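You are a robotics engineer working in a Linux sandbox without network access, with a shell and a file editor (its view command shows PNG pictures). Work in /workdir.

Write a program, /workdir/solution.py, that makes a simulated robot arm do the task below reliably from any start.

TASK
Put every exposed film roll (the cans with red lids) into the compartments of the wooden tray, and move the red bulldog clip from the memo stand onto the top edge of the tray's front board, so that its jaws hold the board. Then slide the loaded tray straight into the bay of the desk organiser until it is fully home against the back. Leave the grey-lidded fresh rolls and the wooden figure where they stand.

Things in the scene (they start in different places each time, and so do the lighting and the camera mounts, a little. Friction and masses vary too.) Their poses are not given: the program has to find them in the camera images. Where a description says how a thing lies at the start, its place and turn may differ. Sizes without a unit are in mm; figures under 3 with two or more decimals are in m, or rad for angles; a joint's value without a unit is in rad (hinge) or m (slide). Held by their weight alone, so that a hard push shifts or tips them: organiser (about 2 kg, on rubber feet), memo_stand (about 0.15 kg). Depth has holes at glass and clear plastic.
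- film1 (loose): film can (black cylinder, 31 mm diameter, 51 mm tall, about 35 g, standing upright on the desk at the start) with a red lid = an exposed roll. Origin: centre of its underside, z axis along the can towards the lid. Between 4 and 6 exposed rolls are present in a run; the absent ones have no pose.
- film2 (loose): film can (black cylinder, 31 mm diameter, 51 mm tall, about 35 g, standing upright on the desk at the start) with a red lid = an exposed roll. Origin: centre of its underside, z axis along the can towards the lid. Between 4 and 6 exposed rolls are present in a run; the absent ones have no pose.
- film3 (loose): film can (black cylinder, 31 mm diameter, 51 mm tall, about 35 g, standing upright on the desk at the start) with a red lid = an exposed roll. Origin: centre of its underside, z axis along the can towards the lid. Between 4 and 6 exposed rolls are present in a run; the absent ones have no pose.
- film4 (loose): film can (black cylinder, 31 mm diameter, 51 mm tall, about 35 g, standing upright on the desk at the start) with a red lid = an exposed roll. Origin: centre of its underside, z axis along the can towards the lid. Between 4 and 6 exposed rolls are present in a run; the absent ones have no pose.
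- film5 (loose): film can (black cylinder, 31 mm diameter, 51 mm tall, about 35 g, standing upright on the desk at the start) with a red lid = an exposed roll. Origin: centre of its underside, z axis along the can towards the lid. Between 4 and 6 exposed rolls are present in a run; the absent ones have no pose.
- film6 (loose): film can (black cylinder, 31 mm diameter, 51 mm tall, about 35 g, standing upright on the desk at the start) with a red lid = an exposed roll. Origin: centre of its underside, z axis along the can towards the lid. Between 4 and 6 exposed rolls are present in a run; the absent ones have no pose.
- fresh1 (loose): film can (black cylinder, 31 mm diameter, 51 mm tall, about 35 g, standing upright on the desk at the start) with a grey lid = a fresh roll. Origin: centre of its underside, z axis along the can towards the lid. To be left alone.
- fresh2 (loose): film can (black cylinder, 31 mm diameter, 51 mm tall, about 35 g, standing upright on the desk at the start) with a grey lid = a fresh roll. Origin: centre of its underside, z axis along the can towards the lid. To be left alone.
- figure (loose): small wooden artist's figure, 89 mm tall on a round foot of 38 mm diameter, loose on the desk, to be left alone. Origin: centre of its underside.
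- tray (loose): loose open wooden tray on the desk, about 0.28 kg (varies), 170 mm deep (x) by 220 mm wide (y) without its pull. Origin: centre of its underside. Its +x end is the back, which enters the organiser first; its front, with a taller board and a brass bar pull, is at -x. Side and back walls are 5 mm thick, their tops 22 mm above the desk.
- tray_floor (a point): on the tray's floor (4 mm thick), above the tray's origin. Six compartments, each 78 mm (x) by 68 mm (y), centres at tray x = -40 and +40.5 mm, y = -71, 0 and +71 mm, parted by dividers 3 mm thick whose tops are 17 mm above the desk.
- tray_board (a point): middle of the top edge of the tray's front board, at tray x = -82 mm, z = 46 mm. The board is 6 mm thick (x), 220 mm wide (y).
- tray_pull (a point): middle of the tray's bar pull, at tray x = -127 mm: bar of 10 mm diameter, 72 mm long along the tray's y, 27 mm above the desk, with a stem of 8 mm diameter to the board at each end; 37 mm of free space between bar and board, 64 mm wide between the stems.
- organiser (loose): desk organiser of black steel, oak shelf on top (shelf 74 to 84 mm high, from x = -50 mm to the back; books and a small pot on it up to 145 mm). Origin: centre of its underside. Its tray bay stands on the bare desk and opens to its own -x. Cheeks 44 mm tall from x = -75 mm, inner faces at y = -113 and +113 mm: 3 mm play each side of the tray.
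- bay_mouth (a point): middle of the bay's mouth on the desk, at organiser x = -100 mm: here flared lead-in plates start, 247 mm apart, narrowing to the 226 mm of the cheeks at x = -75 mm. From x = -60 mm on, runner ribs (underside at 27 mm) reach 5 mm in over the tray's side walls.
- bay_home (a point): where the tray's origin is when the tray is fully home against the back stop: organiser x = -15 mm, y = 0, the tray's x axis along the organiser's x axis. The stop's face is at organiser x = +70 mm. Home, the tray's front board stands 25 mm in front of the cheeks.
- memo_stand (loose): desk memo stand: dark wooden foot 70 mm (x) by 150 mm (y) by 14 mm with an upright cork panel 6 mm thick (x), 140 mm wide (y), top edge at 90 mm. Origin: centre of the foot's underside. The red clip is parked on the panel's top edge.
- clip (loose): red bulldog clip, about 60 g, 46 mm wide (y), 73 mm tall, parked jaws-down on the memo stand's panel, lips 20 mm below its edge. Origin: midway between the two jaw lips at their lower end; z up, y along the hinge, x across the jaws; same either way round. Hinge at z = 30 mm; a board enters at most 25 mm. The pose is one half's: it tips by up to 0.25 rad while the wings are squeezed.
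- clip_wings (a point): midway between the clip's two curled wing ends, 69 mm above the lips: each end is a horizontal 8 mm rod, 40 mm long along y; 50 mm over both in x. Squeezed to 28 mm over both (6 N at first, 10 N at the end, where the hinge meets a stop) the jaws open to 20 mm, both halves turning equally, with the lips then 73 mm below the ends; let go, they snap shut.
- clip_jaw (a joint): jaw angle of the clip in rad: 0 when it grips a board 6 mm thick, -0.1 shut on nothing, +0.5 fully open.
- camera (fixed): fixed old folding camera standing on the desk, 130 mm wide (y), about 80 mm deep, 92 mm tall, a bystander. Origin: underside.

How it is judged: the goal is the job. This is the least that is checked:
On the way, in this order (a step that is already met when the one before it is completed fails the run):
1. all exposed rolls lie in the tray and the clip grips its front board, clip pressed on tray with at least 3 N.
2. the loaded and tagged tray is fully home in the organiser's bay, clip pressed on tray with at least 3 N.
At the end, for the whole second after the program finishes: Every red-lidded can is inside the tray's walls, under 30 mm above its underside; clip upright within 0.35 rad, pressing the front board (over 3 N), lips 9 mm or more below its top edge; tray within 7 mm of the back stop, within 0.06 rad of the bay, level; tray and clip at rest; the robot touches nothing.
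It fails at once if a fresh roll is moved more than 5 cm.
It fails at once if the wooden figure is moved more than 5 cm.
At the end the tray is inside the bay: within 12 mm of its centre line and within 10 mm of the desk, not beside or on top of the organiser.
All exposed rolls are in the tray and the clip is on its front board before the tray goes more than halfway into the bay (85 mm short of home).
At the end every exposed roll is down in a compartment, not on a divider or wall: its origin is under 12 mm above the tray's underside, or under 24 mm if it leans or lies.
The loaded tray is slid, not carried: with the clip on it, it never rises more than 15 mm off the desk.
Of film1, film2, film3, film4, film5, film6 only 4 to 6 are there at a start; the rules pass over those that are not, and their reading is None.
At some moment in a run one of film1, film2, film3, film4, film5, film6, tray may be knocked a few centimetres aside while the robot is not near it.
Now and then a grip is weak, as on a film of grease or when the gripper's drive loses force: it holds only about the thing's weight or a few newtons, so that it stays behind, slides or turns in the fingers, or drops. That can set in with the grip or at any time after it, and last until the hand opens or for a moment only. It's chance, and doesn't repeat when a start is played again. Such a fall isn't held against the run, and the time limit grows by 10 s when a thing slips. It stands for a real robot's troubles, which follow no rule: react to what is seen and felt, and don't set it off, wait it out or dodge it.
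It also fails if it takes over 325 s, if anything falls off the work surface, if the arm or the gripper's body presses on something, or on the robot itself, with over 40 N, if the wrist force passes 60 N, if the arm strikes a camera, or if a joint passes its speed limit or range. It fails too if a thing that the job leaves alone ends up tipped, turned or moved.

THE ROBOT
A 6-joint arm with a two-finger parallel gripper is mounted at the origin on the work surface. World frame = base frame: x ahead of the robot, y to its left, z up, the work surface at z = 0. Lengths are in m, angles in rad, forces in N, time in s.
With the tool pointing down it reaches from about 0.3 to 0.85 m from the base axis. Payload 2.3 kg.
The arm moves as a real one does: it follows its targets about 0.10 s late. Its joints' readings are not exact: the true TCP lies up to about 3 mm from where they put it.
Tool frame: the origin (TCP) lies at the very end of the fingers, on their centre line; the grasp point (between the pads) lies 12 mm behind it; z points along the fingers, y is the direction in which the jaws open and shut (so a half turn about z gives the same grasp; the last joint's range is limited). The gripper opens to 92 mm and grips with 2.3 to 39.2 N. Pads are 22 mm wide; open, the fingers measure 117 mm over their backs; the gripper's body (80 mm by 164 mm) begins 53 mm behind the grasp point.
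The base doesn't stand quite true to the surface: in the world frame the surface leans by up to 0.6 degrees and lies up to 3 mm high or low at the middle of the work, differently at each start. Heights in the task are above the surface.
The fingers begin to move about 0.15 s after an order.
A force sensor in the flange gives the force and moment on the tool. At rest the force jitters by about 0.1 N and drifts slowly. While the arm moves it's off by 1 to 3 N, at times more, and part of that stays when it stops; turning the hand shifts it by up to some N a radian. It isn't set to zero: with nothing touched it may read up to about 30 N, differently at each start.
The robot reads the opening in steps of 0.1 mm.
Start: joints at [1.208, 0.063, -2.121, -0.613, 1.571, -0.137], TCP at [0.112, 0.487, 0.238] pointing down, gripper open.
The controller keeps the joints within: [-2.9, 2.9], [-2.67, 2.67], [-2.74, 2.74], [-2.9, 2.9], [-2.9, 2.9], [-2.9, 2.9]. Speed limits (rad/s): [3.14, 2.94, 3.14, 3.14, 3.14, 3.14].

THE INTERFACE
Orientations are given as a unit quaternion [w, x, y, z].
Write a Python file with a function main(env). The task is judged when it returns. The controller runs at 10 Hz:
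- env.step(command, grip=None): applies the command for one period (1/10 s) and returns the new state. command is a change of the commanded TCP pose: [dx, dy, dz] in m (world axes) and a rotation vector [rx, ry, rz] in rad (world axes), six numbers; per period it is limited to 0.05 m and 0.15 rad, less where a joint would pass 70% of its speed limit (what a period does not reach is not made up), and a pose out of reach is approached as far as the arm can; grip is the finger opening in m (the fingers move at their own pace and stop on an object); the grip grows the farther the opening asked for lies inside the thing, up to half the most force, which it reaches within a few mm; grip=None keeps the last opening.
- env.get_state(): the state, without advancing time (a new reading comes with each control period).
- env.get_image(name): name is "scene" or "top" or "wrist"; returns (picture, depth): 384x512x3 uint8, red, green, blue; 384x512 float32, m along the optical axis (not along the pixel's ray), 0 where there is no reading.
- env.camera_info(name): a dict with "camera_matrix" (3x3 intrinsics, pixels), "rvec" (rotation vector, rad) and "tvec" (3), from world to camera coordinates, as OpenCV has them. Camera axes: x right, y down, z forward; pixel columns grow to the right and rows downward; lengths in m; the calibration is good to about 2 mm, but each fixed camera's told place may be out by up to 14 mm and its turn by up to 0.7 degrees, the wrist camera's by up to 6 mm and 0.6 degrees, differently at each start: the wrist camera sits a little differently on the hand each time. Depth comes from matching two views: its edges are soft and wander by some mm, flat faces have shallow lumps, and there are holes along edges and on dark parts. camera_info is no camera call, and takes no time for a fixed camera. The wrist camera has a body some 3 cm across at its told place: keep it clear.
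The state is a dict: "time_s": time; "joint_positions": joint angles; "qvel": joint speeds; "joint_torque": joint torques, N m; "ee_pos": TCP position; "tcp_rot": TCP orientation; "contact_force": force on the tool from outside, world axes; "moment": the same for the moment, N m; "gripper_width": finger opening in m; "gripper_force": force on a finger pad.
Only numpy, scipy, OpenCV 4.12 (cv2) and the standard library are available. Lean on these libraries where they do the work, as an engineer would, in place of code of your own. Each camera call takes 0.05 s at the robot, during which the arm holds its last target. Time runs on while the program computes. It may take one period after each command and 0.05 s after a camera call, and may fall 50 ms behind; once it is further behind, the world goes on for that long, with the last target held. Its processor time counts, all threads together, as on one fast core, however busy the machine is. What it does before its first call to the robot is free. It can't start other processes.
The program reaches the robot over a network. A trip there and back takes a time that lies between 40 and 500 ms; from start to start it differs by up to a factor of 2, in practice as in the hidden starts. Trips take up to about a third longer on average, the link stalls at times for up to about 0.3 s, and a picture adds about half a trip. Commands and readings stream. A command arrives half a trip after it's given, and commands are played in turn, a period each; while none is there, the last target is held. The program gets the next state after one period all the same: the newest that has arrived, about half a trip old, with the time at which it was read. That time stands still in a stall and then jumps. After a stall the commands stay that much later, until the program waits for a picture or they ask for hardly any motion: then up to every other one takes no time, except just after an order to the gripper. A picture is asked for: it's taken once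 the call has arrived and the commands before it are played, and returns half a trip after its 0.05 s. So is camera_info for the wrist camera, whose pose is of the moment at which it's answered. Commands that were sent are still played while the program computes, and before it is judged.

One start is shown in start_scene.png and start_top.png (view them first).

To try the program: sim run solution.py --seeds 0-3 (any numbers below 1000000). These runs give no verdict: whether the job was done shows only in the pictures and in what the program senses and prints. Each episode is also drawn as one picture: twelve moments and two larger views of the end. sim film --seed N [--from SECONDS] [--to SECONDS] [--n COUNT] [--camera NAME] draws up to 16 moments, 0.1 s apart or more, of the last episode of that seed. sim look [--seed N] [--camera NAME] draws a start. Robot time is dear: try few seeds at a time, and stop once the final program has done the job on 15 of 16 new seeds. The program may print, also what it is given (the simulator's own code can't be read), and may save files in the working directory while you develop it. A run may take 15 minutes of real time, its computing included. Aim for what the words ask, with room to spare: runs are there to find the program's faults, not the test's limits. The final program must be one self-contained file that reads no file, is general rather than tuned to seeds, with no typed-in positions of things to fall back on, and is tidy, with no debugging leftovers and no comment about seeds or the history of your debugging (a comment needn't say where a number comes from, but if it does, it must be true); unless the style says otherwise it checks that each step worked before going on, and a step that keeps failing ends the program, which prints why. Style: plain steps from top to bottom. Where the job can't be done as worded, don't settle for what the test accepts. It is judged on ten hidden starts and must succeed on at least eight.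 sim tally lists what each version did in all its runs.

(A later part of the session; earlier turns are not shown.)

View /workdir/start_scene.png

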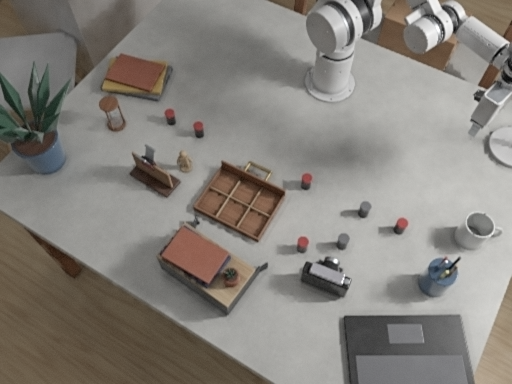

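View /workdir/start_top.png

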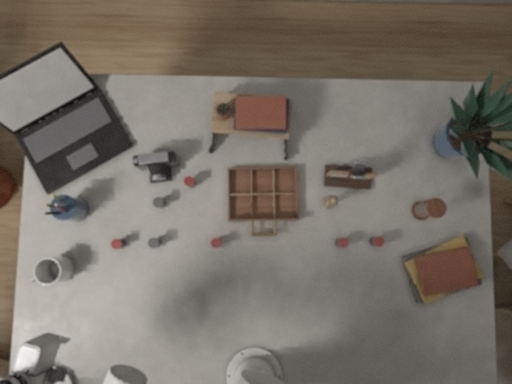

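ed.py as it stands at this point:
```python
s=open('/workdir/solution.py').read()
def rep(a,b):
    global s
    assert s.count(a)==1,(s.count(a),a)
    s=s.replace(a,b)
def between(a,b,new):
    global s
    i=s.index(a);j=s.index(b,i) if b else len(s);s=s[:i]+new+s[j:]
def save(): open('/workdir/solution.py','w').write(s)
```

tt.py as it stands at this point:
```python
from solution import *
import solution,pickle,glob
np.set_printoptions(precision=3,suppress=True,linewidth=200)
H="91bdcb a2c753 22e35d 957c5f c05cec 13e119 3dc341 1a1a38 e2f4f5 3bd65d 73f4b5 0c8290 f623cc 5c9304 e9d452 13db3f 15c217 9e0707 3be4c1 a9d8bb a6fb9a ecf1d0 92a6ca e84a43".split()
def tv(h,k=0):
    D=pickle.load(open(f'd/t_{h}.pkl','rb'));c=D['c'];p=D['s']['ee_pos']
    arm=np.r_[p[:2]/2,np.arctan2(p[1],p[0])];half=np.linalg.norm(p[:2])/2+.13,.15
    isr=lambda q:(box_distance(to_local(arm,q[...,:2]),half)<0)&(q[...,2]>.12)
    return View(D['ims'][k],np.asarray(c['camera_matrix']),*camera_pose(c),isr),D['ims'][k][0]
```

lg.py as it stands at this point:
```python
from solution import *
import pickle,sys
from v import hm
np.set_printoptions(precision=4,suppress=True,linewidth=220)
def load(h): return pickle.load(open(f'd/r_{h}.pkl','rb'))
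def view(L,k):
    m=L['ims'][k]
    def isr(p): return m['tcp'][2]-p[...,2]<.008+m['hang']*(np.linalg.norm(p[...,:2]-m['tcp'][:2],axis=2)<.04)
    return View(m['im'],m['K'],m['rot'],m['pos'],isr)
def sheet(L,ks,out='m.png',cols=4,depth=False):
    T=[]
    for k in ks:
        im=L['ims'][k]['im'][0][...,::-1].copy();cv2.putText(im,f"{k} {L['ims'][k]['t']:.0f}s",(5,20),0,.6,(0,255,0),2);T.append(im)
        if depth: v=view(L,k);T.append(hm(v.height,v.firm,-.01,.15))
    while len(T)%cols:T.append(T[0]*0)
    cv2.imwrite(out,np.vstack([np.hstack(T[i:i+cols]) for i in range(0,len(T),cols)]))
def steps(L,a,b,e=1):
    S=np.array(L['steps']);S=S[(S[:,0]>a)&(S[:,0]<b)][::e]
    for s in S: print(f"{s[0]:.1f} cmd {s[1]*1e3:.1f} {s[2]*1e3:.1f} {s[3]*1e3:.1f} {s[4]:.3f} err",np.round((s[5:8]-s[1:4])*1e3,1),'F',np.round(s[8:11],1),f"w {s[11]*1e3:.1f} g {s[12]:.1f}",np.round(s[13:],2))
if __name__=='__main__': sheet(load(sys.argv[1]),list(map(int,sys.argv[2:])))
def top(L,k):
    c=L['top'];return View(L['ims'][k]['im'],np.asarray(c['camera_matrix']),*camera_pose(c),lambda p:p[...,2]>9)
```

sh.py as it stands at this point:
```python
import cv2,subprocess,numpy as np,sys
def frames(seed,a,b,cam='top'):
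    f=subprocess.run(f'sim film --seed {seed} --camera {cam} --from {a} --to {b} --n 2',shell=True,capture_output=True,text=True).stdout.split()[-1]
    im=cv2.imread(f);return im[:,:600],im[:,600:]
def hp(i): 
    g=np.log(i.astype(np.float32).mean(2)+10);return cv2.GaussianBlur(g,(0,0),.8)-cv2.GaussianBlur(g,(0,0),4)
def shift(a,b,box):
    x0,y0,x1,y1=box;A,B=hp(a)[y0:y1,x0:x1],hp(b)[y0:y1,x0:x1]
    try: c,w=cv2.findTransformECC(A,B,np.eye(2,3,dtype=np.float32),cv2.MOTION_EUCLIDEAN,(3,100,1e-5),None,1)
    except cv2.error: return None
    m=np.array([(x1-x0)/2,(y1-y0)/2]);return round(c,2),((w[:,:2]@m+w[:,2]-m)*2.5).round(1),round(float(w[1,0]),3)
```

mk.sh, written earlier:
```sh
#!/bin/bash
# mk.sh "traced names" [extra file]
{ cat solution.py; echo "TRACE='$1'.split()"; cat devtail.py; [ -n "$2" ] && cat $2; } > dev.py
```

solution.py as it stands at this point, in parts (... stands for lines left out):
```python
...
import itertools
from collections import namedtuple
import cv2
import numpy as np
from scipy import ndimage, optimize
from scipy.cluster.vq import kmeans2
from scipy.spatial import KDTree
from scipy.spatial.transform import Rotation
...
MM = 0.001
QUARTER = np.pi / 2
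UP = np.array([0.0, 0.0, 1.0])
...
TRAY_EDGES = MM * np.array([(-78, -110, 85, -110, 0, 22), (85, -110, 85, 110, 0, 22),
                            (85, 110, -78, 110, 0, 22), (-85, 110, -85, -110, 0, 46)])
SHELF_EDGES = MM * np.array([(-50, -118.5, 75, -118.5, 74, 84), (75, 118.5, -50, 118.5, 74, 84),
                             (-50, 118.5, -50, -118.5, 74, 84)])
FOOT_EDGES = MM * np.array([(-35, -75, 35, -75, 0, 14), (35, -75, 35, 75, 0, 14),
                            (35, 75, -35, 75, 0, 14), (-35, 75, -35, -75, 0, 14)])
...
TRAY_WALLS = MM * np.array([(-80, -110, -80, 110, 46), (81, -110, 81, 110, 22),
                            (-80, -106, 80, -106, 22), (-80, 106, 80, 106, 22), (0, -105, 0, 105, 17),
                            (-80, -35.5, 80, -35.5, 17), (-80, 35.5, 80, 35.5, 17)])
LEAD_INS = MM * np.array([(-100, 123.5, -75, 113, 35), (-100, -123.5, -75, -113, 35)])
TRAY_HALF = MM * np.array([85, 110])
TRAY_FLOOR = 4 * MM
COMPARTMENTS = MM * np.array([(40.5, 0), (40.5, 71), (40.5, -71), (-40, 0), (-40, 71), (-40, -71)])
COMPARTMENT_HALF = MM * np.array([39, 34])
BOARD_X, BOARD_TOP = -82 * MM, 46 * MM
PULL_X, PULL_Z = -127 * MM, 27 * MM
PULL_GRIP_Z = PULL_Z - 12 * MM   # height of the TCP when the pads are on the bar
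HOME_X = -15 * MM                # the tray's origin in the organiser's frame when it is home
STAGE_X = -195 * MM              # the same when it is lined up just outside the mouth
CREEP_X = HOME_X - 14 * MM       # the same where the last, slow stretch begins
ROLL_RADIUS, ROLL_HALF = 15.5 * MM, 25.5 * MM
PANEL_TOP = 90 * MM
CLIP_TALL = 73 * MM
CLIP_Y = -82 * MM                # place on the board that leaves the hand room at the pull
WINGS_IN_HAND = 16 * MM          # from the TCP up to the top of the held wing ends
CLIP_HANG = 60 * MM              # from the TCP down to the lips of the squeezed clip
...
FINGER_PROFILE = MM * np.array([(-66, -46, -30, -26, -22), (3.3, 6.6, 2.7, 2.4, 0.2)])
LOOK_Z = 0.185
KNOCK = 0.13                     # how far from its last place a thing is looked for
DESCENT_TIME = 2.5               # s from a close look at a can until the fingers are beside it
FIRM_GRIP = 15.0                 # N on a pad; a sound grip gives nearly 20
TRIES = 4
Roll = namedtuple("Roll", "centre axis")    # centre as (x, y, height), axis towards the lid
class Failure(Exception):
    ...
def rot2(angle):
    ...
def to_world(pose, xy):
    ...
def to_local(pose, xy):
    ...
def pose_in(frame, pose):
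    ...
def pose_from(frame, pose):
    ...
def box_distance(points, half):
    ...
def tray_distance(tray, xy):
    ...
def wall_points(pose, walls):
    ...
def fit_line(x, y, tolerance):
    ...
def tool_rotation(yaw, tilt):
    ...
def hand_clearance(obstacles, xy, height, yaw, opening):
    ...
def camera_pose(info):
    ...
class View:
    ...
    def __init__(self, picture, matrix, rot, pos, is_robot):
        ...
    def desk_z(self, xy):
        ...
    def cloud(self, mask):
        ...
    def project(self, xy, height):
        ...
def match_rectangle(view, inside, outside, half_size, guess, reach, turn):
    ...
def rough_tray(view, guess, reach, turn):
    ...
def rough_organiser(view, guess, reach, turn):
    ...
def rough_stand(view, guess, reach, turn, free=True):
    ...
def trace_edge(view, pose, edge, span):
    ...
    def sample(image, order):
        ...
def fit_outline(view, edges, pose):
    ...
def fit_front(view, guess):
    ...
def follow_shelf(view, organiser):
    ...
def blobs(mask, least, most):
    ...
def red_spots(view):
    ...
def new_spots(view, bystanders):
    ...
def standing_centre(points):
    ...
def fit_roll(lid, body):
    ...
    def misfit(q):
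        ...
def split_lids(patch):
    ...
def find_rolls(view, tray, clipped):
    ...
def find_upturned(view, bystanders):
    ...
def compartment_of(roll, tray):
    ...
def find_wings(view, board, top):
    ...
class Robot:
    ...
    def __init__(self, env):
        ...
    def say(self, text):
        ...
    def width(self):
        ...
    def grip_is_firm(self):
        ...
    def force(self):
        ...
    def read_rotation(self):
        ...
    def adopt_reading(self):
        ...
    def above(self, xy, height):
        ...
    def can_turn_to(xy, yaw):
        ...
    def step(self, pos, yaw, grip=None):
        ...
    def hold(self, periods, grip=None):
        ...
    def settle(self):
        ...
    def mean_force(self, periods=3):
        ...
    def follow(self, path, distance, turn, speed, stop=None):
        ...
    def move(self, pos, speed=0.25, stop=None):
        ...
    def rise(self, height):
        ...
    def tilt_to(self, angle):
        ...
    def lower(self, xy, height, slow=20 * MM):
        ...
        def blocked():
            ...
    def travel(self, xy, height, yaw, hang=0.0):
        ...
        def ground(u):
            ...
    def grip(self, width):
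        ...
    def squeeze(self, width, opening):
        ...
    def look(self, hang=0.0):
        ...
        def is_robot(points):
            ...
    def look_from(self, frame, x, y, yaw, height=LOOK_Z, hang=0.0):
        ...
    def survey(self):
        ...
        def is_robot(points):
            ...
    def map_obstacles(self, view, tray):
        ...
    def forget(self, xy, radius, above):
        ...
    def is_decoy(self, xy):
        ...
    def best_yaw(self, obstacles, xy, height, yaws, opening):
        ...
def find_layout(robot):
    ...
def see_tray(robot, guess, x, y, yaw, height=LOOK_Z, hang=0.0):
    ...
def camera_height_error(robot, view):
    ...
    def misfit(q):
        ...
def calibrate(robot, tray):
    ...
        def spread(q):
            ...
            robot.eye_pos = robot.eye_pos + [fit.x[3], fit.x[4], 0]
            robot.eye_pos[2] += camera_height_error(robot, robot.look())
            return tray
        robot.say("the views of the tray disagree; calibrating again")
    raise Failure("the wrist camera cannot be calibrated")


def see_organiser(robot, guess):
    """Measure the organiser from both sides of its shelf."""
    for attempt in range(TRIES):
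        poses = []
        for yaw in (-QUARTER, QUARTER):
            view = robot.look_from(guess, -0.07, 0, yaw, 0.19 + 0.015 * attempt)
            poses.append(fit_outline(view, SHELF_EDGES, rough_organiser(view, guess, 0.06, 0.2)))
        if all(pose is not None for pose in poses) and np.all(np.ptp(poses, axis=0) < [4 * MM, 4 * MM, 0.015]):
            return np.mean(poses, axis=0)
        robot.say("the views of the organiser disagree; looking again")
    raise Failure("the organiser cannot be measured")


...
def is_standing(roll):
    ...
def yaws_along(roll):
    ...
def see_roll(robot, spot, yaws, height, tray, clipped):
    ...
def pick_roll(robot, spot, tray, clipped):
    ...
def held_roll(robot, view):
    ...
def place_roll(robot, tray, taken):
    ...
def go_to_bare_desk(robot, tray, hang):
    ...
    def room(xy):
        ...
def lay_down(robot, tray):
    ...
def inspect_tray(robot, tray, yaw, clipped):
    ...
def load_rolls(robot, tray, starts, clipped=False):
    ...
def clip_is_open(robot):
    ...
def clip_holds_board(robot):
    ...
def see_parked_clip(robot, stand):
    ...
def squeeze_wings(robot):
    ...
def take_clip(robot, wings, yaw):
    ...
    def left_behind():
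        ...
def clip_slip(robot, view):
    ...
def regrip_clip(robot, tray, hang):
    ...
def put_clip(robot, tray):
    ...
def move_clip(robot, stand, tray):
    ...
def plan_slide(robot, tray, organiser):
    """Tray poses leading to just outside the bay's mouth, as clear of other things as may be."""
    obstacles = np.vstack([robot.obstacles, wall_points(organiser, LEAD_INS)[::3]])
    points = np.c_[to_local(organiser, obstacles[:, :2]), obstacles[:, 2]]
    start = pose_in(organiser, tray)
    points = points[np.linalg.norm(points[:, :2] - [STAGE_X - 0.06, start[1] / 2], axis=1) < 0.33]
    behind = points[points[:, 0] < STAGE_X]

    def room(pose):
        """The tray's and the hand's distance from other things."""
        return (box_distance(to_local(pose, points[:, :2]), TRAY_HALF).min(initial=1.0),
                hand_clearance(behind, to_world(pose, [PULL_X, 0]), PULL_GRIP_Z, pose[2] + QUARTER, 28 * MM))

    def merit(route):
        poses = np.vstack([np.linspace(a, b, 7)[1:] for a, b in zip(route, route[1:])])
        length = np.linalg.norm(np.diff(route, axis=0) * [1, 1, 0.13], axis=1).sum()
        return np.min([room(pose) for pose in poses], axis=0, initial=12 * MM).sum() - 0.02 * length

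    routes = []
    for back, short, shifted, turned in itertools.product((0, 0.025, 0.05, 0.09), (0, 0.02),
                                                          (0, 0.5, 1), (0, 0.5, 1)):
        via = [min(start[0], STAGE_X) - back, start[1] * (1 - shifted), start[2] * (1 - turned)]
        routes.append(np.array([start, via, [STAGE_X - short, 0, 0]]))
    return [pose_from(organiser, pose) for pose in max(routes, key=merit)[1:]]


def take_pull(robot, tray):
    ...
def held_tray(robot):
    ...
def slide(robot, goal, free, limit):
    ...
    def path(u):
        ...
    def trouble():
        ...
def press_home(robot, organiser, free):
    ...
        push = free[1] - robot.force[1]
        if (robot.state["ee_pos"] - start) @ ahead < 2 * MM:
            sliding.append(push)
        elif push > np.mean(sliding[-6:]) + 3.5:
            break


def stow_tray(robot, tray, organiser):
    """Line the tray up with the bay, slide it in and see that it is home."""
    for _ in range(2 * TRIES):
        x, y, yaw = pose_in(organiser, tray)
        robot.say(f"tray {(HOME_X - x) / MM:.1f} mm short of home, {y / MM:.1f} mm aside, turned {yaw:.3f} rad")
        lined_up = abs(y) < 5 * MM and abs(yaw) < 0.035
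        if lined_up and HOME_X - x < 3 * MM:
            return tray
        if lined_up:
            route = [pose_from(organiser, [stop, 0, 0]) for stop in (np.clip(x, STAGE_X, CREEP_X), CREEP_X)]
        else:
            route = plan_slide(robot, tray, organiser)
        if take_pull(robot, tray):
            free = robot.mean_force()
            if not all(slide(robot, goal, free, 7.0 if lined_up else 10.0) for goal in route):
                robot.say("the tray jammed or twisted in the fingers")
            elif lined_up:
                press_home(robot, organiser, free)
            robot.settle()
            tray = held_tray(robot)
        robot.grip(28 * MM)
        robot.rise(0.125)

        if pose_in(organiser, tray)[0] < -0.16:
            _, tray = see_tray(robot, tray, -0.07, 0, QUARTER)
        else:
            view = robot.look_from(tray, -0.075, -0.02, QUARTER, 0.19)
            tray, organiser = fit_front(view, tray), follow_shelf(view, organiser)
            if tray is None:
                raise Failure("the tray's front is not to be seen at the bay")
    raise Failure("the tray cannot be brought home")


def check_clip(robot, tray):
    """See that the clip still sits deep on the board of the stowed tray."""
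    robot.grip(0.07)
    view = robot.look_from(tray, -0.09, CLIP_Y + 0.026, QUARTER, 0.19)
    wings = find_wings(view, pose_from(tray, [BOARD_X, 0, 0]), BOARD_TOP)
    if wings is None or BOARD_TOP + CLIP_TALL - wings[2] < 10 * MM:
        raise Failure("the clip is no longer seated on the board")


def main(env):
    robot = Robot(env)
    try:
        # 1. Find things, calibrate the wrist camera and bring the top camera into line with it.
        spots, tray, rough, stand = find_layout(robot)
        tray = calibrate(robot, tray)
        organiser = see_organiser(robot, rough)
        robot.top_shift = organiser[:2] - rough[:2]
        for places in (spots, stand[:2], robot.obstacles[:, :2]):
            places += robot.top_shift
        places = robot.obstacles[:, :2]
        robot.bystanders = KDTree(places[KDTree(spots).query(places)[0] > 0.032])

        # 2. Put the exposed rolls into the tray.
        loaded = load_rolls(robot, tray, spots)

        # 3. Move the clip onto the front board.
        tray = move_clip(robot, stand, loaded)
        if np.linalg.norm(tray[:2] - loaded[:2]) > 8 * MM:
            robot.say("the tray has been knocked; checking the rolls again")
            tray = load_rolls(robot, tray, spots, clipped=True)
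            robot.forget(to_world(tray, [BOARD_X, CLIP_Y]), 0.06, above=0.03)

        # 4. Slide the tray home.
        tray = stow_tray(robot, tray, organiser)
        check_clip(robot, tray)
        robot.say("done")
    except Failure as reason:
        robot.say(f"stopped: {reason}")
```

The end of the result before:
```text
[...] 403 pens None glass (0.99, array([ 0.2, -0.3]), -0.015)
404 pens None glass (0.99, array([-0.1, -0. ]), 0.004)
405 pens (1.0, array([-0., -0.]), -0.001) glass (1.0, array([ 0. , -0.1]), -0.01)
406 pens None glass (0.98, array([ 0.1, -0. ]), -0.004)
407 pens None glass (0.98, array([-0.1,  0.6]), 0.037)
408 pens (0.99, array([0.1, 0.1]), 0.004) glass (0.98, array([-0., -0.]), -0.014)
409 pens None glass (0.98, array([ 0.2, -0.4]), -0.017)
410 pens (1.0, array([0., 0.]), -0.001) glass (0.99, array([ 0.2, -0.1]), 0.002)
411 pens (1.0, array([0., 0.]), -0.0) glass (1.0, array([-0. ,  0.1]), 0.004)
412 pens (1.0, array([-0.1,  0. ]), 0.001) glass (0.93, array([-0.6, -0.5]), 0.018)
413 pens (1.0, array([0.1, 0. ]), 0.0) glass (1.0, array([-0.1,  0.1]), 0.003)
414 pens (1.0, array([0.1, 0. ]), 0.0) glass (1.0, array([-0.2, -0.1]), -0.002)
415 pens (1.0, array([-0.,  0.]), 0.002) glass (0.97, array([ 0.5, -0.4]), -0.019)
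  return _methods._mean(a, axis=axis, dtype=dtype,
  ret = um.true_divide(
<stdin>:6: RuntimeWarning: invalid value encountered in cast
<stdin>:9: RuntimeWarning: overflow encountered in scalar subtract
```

```bash
cd /workdir && python3 - <<'E'
from ed import *
rep("behind = points[points[:, 0] < STAGE_X]","behind = points[(points[:, 0] < STAGE_X) & (points[:, 2] > 12 * MM)]")
save()
E
python3 - <<'E'
from tt import *
import old,time
class R: pass
for h in H:
    v,_=tv(h);a=np.array([.55,0,0]);tray=rough_tray(v,a,.35,1.2);org=rough_organiser(v,a,.4,1.2)
    r=R();Robot.map_obstacles(r,v,tray);sp=red_spots(v)
    r.obstacles=r.obstacles[KDTree(sp).query(r.obstacles[:,:2])[0]>.032]
    n=plan_slide(r,tray,org);o=old.plan_slide(r,tray,org);ob=r.obstacles[r.obstacles[:,2]>.012]
    hc=min(hand_clearance(ob,to_world(p,[PULL_X,0]),.015,p[2]+QUARTER,.028) for a,b in zip([tray]+n,n) for p in np.linspace(a,b,8))
    print(round(hc,3),'same' if np.allclose(n,o) else 'differs',end='; ')
E
./mk.sh ""; sim run dev.py --seeds 308; sim tally | tail -3
python3 - <<'E'
from lg import *
L=load('f623cc');n=len(L['ims']);o=[]
for k in range(n-4,n):
    m=L['ims'][k];v=view(L,k);y=m['yaw']-QUARTER
    off=[(BOARD_X-.015,CLIP_Y+.01),(-.07,0),(-.075,-.02),(-.09,-.056)][k-n+4]
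    g=pose_from(np.r_[m['tcp'][:2],y],[-off[0],-off[1],0]);t=fit_outline(v,TRAY_EDGES,g) if k<n-2 else fit_front(v,g) if k==n-2 else t
    w=find_wings(v,pose_from(t,[BOARD_X,0,0]),BOARD_TOP)
    print(None if w is None else (np.r_[to_local(t,w[:2]),w[2]]*1e3).round(1))
E
```

```text
0.098 same; 0.159 same; 0.08 same; 0.113 same; 0.176 same; 0.061 same; 0.141 same; 0.136 same; 0.166 same; 0.174 same; 0.072 same; 0.092 same; 0.159 same; 0.126 same; 0.183 same; 0.131 same; 0.138 same; 0.144 same; 0.051 same; 0.145 same; 0.161 same; 0.153 same; 0.091 same; 0.115 same; seed 308: ran (167.92 s, 2.7 s of it while the program computed)
  peaks (forces smoothed over 0.04 s; joint_speed as a share of its limit): {'wrist_N': 28.83, 'joint_speed': 0.43}
  printed:
       0.0 s  5 exposed rolls on the desk
      98.9 s  5 rolls down in the tray, 0 to fetch
     115.1 s  the clip's lips are 17 mm below the board's edge
     115.1 s  tray 176.2 mm short of home, 31.1 mm aside, turned 0.357 rad
     125.2 s  tray 199.6 mm short of home, 3.7 mm aside, turned 0.021 rad
     147.2 s  tray 5.0 mm short of home, 0.7 mm aside, turned -0.006 rad
     164.9 s  tray -0.2 mm short of home, -1.9 mm aside, turned 0.001 rad
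     166.5 s  done
    log f623cc
seed 308 drawn, picture: /workdir/pics/film_86_308.png
1 run
version 22, dev.py: 1 runs, on seeds 308; peak wrist force 0 N, highest fall 0 mm, largest shift of a thing to be left alone 0 mm
version 23, dev.py: 1 runs, on seeds 308; peak wrist force 29 N, highest fall 0 mm, largest shift of a thing to be left alone 0 mm
The program as it stands hasn't run.
Traceback (most recent call last):
  File "<stdin>", line 7, in <module>
  File "/workdir/solution.py", line 86, in pose_from
    return np.r_[to_world(frame, pose[:2]), pose[2] + frame[2]]
                 ~~~~~~~~^^^^^^^^^^^^^^^^^
  File "/workdir/solution.py", line 74, in to_world
    return np.asarray(xy) @ rot2(pose[2]).T + pose[:2]
                                 ~~~~^^^
TypeError: 'NoneType' object is not subscriptable
```

```bash
cd /workdir && sim run solution.py --seeds 500-503 | grep -v drawn; sim tally | tail -1
```

```text
seed 500: ran (134.22 s, 1.96 s of it while the program computed)
  peaks (forces smoothed over 0.04 s; joint_speed as a share of its limit): {'wrist_N': 32.73, 'joint_speed': 0.4}
  printed:
       0.0 s  4 exposed rolls on the desk
      80.7 s  4 rolls down in the tray, 0 to fetch
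      98.4 s  the clip's lips are 17 mm below the board's edge
      98.4 s  tray 168.5 mm short of home, -1.6 mm aside, turned 0.421 rad
     108.6 s  tray 179.7 mm short of home, 1.2 mm aside, turned 0.008 rad
     131.1 s  tray -0.1 mm short of home, 0.5 mm aside, turned -0.005 rad
     132.9 s  done
seed 501: ran (131.08 s, 2.11 s of it while the program computed)
  peaks (forces smoothed over 0.04 s; joint_speed as a share of its limit): {'wrist_N': 29.42, 'joint_speed': 0.41}
  printed:
       0.0 s  4 exposed rolls on the desk
      24.8 s  the tray is not where it was; looking again
      78.1 s  4 rolls down in the tray, 0 to fetch
      94.6 s  the clip's lips are 18 mm below the board's edge
      94.6 s  tray 169.5 mm short of home, 105.7 mm aside, turned 0.249 rad
     105.9 s  tray 199.5 mm short of home, 2.1 mm aside, turned 0.012 rad
     128.1 s  tray -0.2 mm short of home, 0.8 mm aside, turned -0.000 rad
     129.8 s  done
seed 502: ran (155.86 s, 2.4 s of it while the program computed)
  peaks (forces smoothed over 0.04 s; joint_speed as a share of its limit): {'wrist_N': 29.35, 'joint_speed': 0.4}
  printed:
       0.0 s  6 exposed rolls on the desk
     105.8 s  6 rolls down in the tray, 0 to fetch
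     121.4 s  the clip's lips are 17 mm below the board's edge
     121.4 s  tray 198.2 mm short of home, -24.1 mm aside, turned 0.181 rad
     130.4 s  tray 179.5 mm short of home, -1.0 mm aside, turned -0.008 rad
     152.8 s  tray -0.2 mm short of home, 0.7 mm aside, turned 0.000 rad
     154.5 s  done
seed 503: ran (144.12 s, 2.53 s of it while the program computed)
  peaks (forces smoothed over 0.04 s; joint_speed as a share of its limit): {'wrist_N': 29.55, 'joint_speed': 0.4}
  printed:
       0.0 s  4 exposed rolls on the desk
      60.2 s  the roll is not where it was; looking again
      81.7 s  4 rolls down in the tray, 0 to fetch
     100.3 s  the clip's lips are 18 mm below the board's edge
     100.3 s  tray 197.8 mm short of home, -88.3 mm aside, turned -0.372 rad
     111.5 s  tray 179.3 mm short of home, -5.7 mm aside, turned -0.025 rad
     119.2 s  tray 178.8 mm short of home, -1.6 mm aside, turned -0.012 rad
     141.1 s  tray -0.3 mm short of home, 0.4 mm aside, turned -0.005 rad
     142.8 s  done
4 run
version 24, solution.py as it stands: 4 runs, on seeds 500-503; peak wrist force 33 N, highest fall 1 mm, largest shift of a thing to be left alone 0 mm
```

```bash
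cd /workdir && sim run solution.py --seeds 504-507 | grep -v drawn; sim tally | tail -1
```

```text
seed 504: ran (129.46 s, 1.98 s of it while the program computed)
  peaks (forces smoothed over 0.04 s; joint_speed as a share of its limit): {'wrist_N': 30.33, 'joint_speed': 0.4}
  printed:
       0.0 s  4 exposed rolls on the desk
      58.8 s  the roll is not where it was; looking again
      78.8 s  4 rolls down in the tray, 0 to fetch
      95.1 s  the clip's lips are 17 mm below the board's edge
      95.1 s  tray 192.2 mm short of home, -56.1 mm aside, turned -0.070 rad
     104.7 s  tray 199.3 mm short of home, -1.3 mm aside, turned -0.013 rad
     126.6 s  tray -0.3 mm short of home, 0.5 mm aside, turned -0.002 rad
     128.1 s  done
seed 505: ran (224.76 s, 3.17 s of it while the program computed)
  peaks (forces smoothed over 0.04 s; joint_speed as a share of its limit): {'wrist_N': 27.22, 'joint_speed': 0.4}
  printed:
       0.0 s  6 exposed rolls on the desk
      39.0 s  the tray is not where it was; looking again
     107.3 s  6 rolls down in the tray, 0 to fetch
     129.2 s  the clip's lips are 17 mm below the board's edge
     129.2 s  tray 228.2 mm short of home, -54.4 mm aside, turned -0.121 rad
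     139.2 s  tray 179.9 mm short of home, -2.3 mm aside, turned -0.019 rad
     146.9 s  the tray jammed or twisted in the fingers
     149.6 s  tray 113.5 mm short of home, -6.7 mm aside, turned -0.062 rad
     164.8 s  tray 199.4 mm short of home, -2.7 mm aside, turned -0.011 rad
     170.6 s  the tray jammed or twisted in the fingers
     173.3 s  tray 174.8 mm short of home, -3.1 mm aside, turned -0.010 rad
     180.9 s  the tray jammed or twisted in the fingers
     184.9 s  tray 90.9 mm short of home, -3.1 mm aside, turned -0.013 rad
     190.0 s  the tray jammed or twisted in the fingers
     192.6 s  tray 84.7 mm short of home, -2.3 mm aside, turned -0.011 rad
     212.2 s  tray 2.5 mm short of home, 2.8 mm aside, turned 0.038 rad
     220.4 s  the tray jammed or twisted in the fingers
     223.4 s  stopped: the tray cannot be brought home
seed 506: ran (128.14 s, 1.95 s of it while the program computed)
  peaks (forces smoothed over 0.04 s; joint_speed as a share of its limit): {'wrist_N': 25.91, 'joint_speed': 0.4}
  printed:
       0.0 s  4 exposed rolls on the desk
      37.2 s  the tray is not where it was; looking again
      77.5 s  4 rolls down in the tray, 0 to fetch
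      93.6 s  the clip's lips are 17 mm below the board's edge
      93.6 s  tray 161.9 mm short of home, 51.0 mm aside, turned 0.127 rad
     103.0 s  tray 179.6 mm short of home, 1.4 mm aside, turned 0.008 rad
     125.3 s  tray 0.2 mm short of home, 1.0 mm aside, turned -0.002 rad
     126.8 s  done
seed 507: ran (158.96 s, 2.7 s of it while the program computed)
  peaks (forces smoothed over 0.04 s; joint_speed as a share of its limit): {'wrist_N': 26.92, 'joint_speed': 0.4}
  printed:
       0.0 s  6 exposed rolls on the desk
      73.0 s  the roll is not where it was; looking again
     100.4 s  the roll was not set down cleanly
     108.4 s  6 rolls down in the tray, 0 to fetch
     124.7 s  the clip's lips are 18 mm below the board's edge
     124.7 s  tray 209.3 mm short of home, -6.2 mm aside, turned -0.132 rad
     133.5 s  tray 199.7 mm short of home, -1.4 mm aside, turned -0.013 rad
     156.1 s  tray 0.2 mm short of home, 0.6 mm aside, turned 0.001 rad
     157.6 s  done
4 run
version 24, solution.py as it stands: 8 runs, on seeds 500-507; peak wrist force 33 N, highest fall 1 mm, largest shift of a thing to be left alone 0 mm
```

```bash
cd /workdir && python3 - <<'E'
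from sh import *
R=[]
for t in ((0,30),(45,102),(139,147),(149.6,164.8),(171,181),(212,224)):
    R+=frames(505,*t)
a=R[0]
for r in R[1:]: print(shift(a,r,(255,95,365,150)))
T=[r[70:290,200:420] for r in R]
cv2.imwrite('m.png',cv2.resize(np.vstack([np.hstack(T[i:i+4]) for i in (0,4,8)]),None,fx=2.1,fy=2.1,interpolation=cv2.INTER_CUBIC))
E
sim film --seed 505 --camera wrist --from 139 --to 224 --n 12
```

View /workdir/m.png

```text
(1.0, array([0., 0.]), -0.0)
(1.0, array([-0.,  0.]), 0.0)
(1.0, array([-0. , -0.1]), -0.0)
(1.0, array([-0.,  0.]), 0.001)
(0.26, array([ 1.4, -5.2]), 0.069)
(0.2, array([ -2.7, -10.2]), -0.083)
(0.28, array([-0. , -8.1]), 0.094)
None
None
None
None
picture: /workdir/pics/part_63_505.png
```

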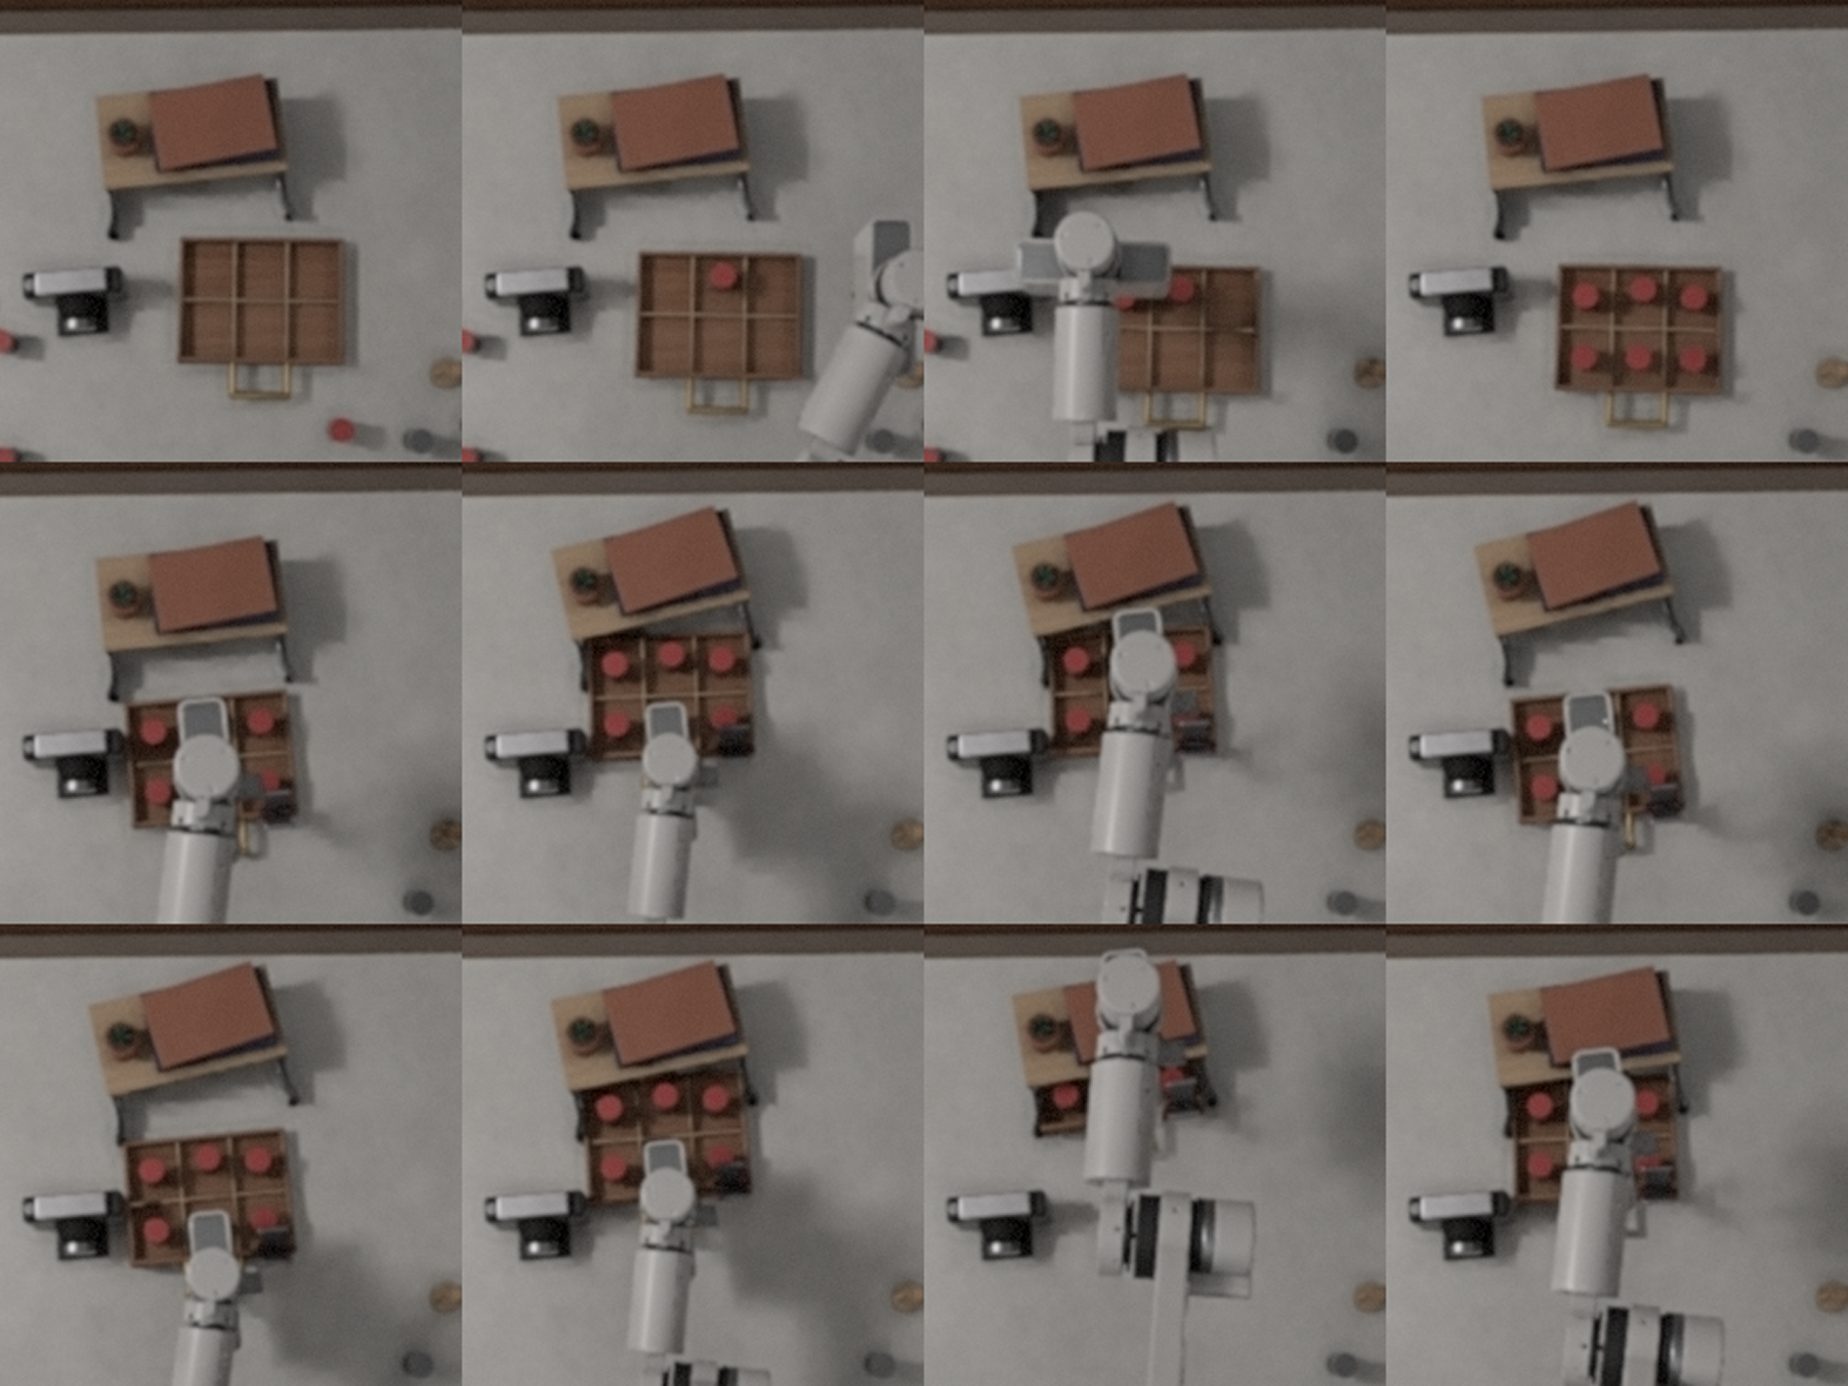

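```bash
cd /workdir && python3 - <<'E'
from sh import *
R=[];Q=[]
for t in ((141,143),(143.6,144.2),(144.8,145.4),(146,146.8)):
    R+=frames(505,*t);Q+=frames(505,*t,'wrist')
T=[cv2.resize(r[110:270,220:380],(480,480),interpolation=cv2.INTER_CUBIC) for r in R];W=[cv2.resize(q,(480,360),interpolation=cv2.INTER_AREA) for q in Q]
cv2.imwrite('m.png',np.clip(1.3*np.vstack([np.hstack(T[:4]),np.hstack(W[:4]),np.hstack(T[4:]),np.hstack(W[4:])]),0,255).astype(np.uint8))
E
```

View /workdir/m.png

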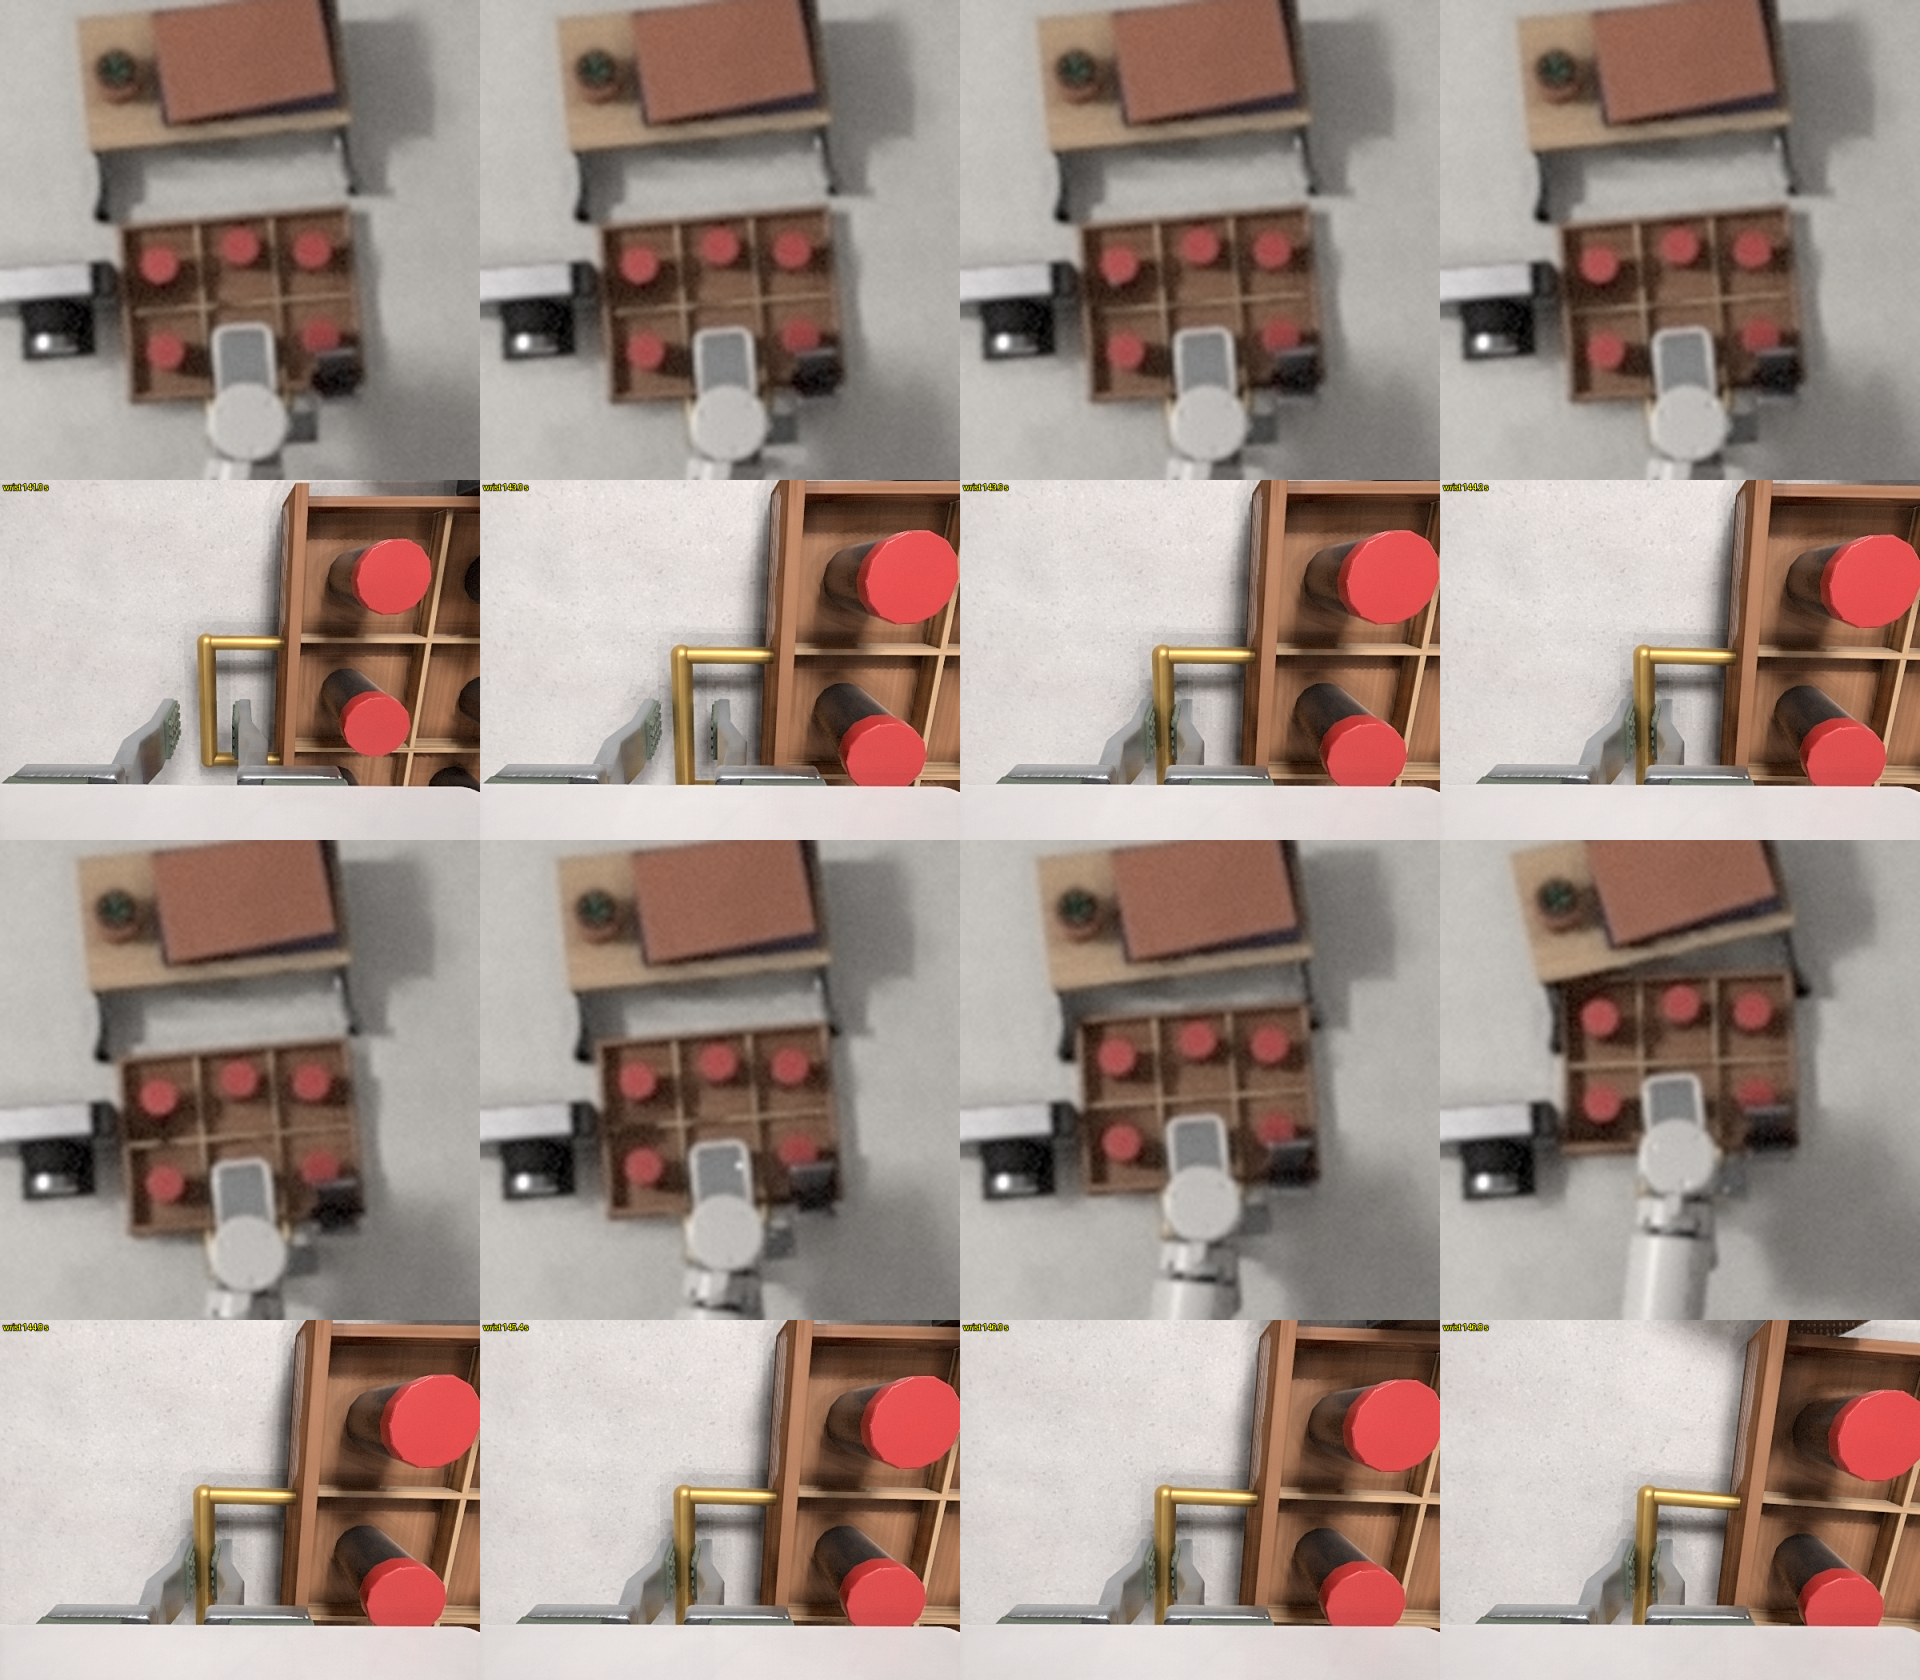

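```bash
cd /workdir && cat > tw.py <<'E'
from sh import *
def ang(im):
    f=im.astype(np.float32);c=cv2.GaussianBlur(f[...,2]-f[...,0],(0,0),1)
    ys=np.arange(30,190);xs=[]
    for y in ys:
        r=c[y,250:420];i=np.argmax(r>25);xs.append(250+i-(r[i]-25)/(r[i]-r[i-1]+1e-6))
    p=np.polyfit(ys,xs,1);return round(p[0],4),round(np.polyval(p,200),1)
import sys
for seed,t0 in ((505,139.2),(507,133.5),(500,108.6),(503,119.2),(506,103.0)):
    o=[]
    for t in np.arange(3.6,10,1.0):
        o+=[ang(x)[0] for x in frames(seed,round(t0+t,1),round(t0+t+.5,1),'wrist')]
    print(seed,np.round(np.array(o)-o[0],3))
E
python3 tw.py
```

```text
505 [ 0.    -0.003 -0.003 -0.02  -0.01  -0.017 -0.01  -0.04  -0.067 -0.059
 -0.06  -0.264 -0.192 -0.025]
507 [ 0.     0.     0.    -0.01  -0.013 -0.01  -0.009 -0.004 -0.017 -0.024
 -0.029 -0.023 -0.032 -0.023]
500 [ 0.    -0.001 -0.004  0.004  0.    -0.004 -0.007 -0.003 -0.004 -0.007
 -0.006 -0.006 -0.007 -0.01 ]
503 [ 0.     0.001 -0.002 -0.008 -0.005 -0.003 -0.003 -0.004 -0.004 -0.003
 -0.003 -0.003 -0.004 -0.004]
506 [ 0.    -0.003  0.005  0.02   0.008  0.001  0.011  0.016  0.005 -0.004
 -0.001 -0.001 -0.001  0.002]
```

```bash
cd /workdir && cp solution.py v24.py && python3 - <<'E'
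from ed import *
rep('''    return [pose_from(organiser, pose) for pose in max(routes, key=merit)[1:]]
''','''    _, via, stage = max(routes, key=merit)
    # The grip has some play; a dying wiggle about the pull brings the tray to the middle of it.
    wiggle = [pose_from(stage + [PULL_X, 0, turn], [-PULL_X, 0, 0]) for turn in (0.026, -0.018, 0.01, 0)]
    return [pose_from(organiser, pose) for pose in (via, stage, *wiggle)]
''')
between('def stow_tray(robot, tray, organiser):','def check_clip(','''def is_lined_up(tray, organiser):
    """Whether the tray may be pushed on; outside, its back corners must clear the lead-ins' tips."""
    x, y, yaw = pose_in(organiser, tray)
    if x < ENTERED_X:
        return abs(y + TRAY_HALF[0] * yaw) < 2.2 * MM and abs(yaw) < 0.02
    return abs(y) < 5 * MM and abs(yaw) < 0.035


def stow_tray(robot, tray, organiser):
    """Line the tray up with the bay, slide it in and see that it is home."""
    measured = False        # whether the organiser has been measured since anything may have pushed it
    for _ in range(3 * TRIES):
        if not measured and pose_in(organiser, tray)[0] < ENTERED_X:
            organiser, measured = see_organiser(robot, organiser), True
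        x, y, yaw = pose_in(organiser, tray)
        robot.say(f"tray {(HOME_X - x) / MM:.1f} mm short of home, {y / MM:.1f} mm aside, turned {yaw:.3f} rad")
        lined_up = measured and is_lined_up(tray, organiser)
        if lined_up and HOME_X - x < 3 * MM:
            return tray
        if lined_up:
            route = [pose_from(organiser, [stop, 0, 0]) for stop in (min(x, CREEP_X), CREEP_X)]
        else:
            route = plan_slide(robot, tray, organiser)
        if take_pull(robot, tray):
            free = robot.mean_force()
            if not all(slide(robot, goal, free, 7.0 if lined_up else 10.0) for goal in route):
                robot.say("the tray jammed or twisted in the fingers")
                measured = False
            elif lined_up:
                press_home(robot, organiser, free)
            robot.settle()
            tray = held_tray(robot)
        robot.grip(28 * MM)
        robot.rise(0.125)

        if pose_in(organiser, tray)[0] < ENTERED_X:
            _, tray = see_tray(robot, tray, -0.07, 0, QUARTER)
        else:
            view = robot.look_from(tray, -0.075, -0.02, QUARTER, 0.19)
            tray, organiser = fit_front(view, tray), follow_shelf(view, organiser)
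            if tray is None:
                raise Failure("the tray's front is not to be seen at the bay")
    raise Failure("the tray cannot be brought home")


''')
rep('''CREEP_X = HOME_X''','''ENTERED_X = -160 * MM            # the same when its back has passed the lead-ins
CREEP_X = HOME_X''')
rep("rough_organiser(view, guess, 0.06, 0.2)","rough_organiser(view, guess, 0.06, 0.3)")
save()
E
./mk.sh "see_organiser"; sim run dev.py --seeds 505,308 | grep -v drawn
```

```text
seed 505: ran (250.54 s, 7.13 s of it while the program computed)
  peaks (forces smoothed over 0.04 s; joint_speed as a share of its limit): {'wrist_N': 3.76, 'joint_speed': 0.46}
  printed:
       0.0 s  6 exposed rolls on the desk
          . see_organiser 7 16.3 [0.7648 0.0405 0.1025]
      38.7 s  the tray is not where it was; looking again
     107.5 s  6 rolls down in the tray, 0 to fetch
     129.4 s  the clip's lips are 17 mm below the board's edge
          . see_organiser 28 137.6 [0.7648 0.0403 0.1033]
     137.8 s  tray 228.1 mm short of home, -54.2 mm aside, turned -0.122 rad
     149.9 s  tray 179.8 mm short of home, -2.1 mm aside, turned -0.018 rad
     158.6 s  tray 179.3 mm short of home, -2.1 mm aside, turned -0.016 rad
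     163.3 s  the grip is weak; taking a new one
     168.8 s  tray 179.1 mm short of home, -2.1 mm aside, turned -0.016 rad
     173.3 s  the grip is weak; taking a new one
     178.8 s  tray 179.0 mm short of home, -2.1 mm aside, turned -0.016 rad
     187.6 s  tray 178.8 mm short of home, -2.1 mm aside, turned -0.016 rad
     196.4 s  tray 179.2 mm short of home, -2.2 mm aside, turned -0.015 rad
     205.3 s  tray 179.3 mm short of home, -2.2 mm aside, turned -0.016 rad
     214.0 s  tray 178.8 mm short of home, -2.1 mm aside, turned -0.016 rad
     222.7 s  tray 179.2 mm short of home, -2.1 mm aside, turned -0.016 rad
     231.3 s  tray 179.0 mm short of home, -2.2 mm aside, turned -0.016 rad
     240.4 s  tray 179.3 mm short of home, -2.1 mm aside, turned -0.016 rad
     249.1 s  stopped: the tray cannot be brought home
    log f4ce60
seed 308: ran (162.81 s, 2.5 s of it while the program computed)
  peaks (forces smoothed over 0.04 s; joint_speed as a share of its limit): {'wrist_N': 27.78, 'joint_speed': 0.43}
  printed:
       0.0 s  5 exposed rolls on the desk
          . see_organiser 7 16.6 [ 0.746  -0.0435  0.003 ]
      35.7 s  the grip is weak; taking a new one
     100.7 s  5 rolls down in the tray, 0 to fetch
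     117.2 s  the clip's lips are 17 mm below the board's edge
          . see_organiser 25 126.0 [ 0.7459 -0.0433  0.004 ]
     126.2 s  tray 176.0 mm short of home, 30.9 mm aside, turned 0.356 rad
     137.1 s  tray 199.7 mm short of home, 0.3 mm aside, turned -0.004 rad
     159.8 s  tray -0.1 mm short of home, -0.1 mm aside, turned -0.005 rad
     161.4 s  done
    log f623cc
2 run
```

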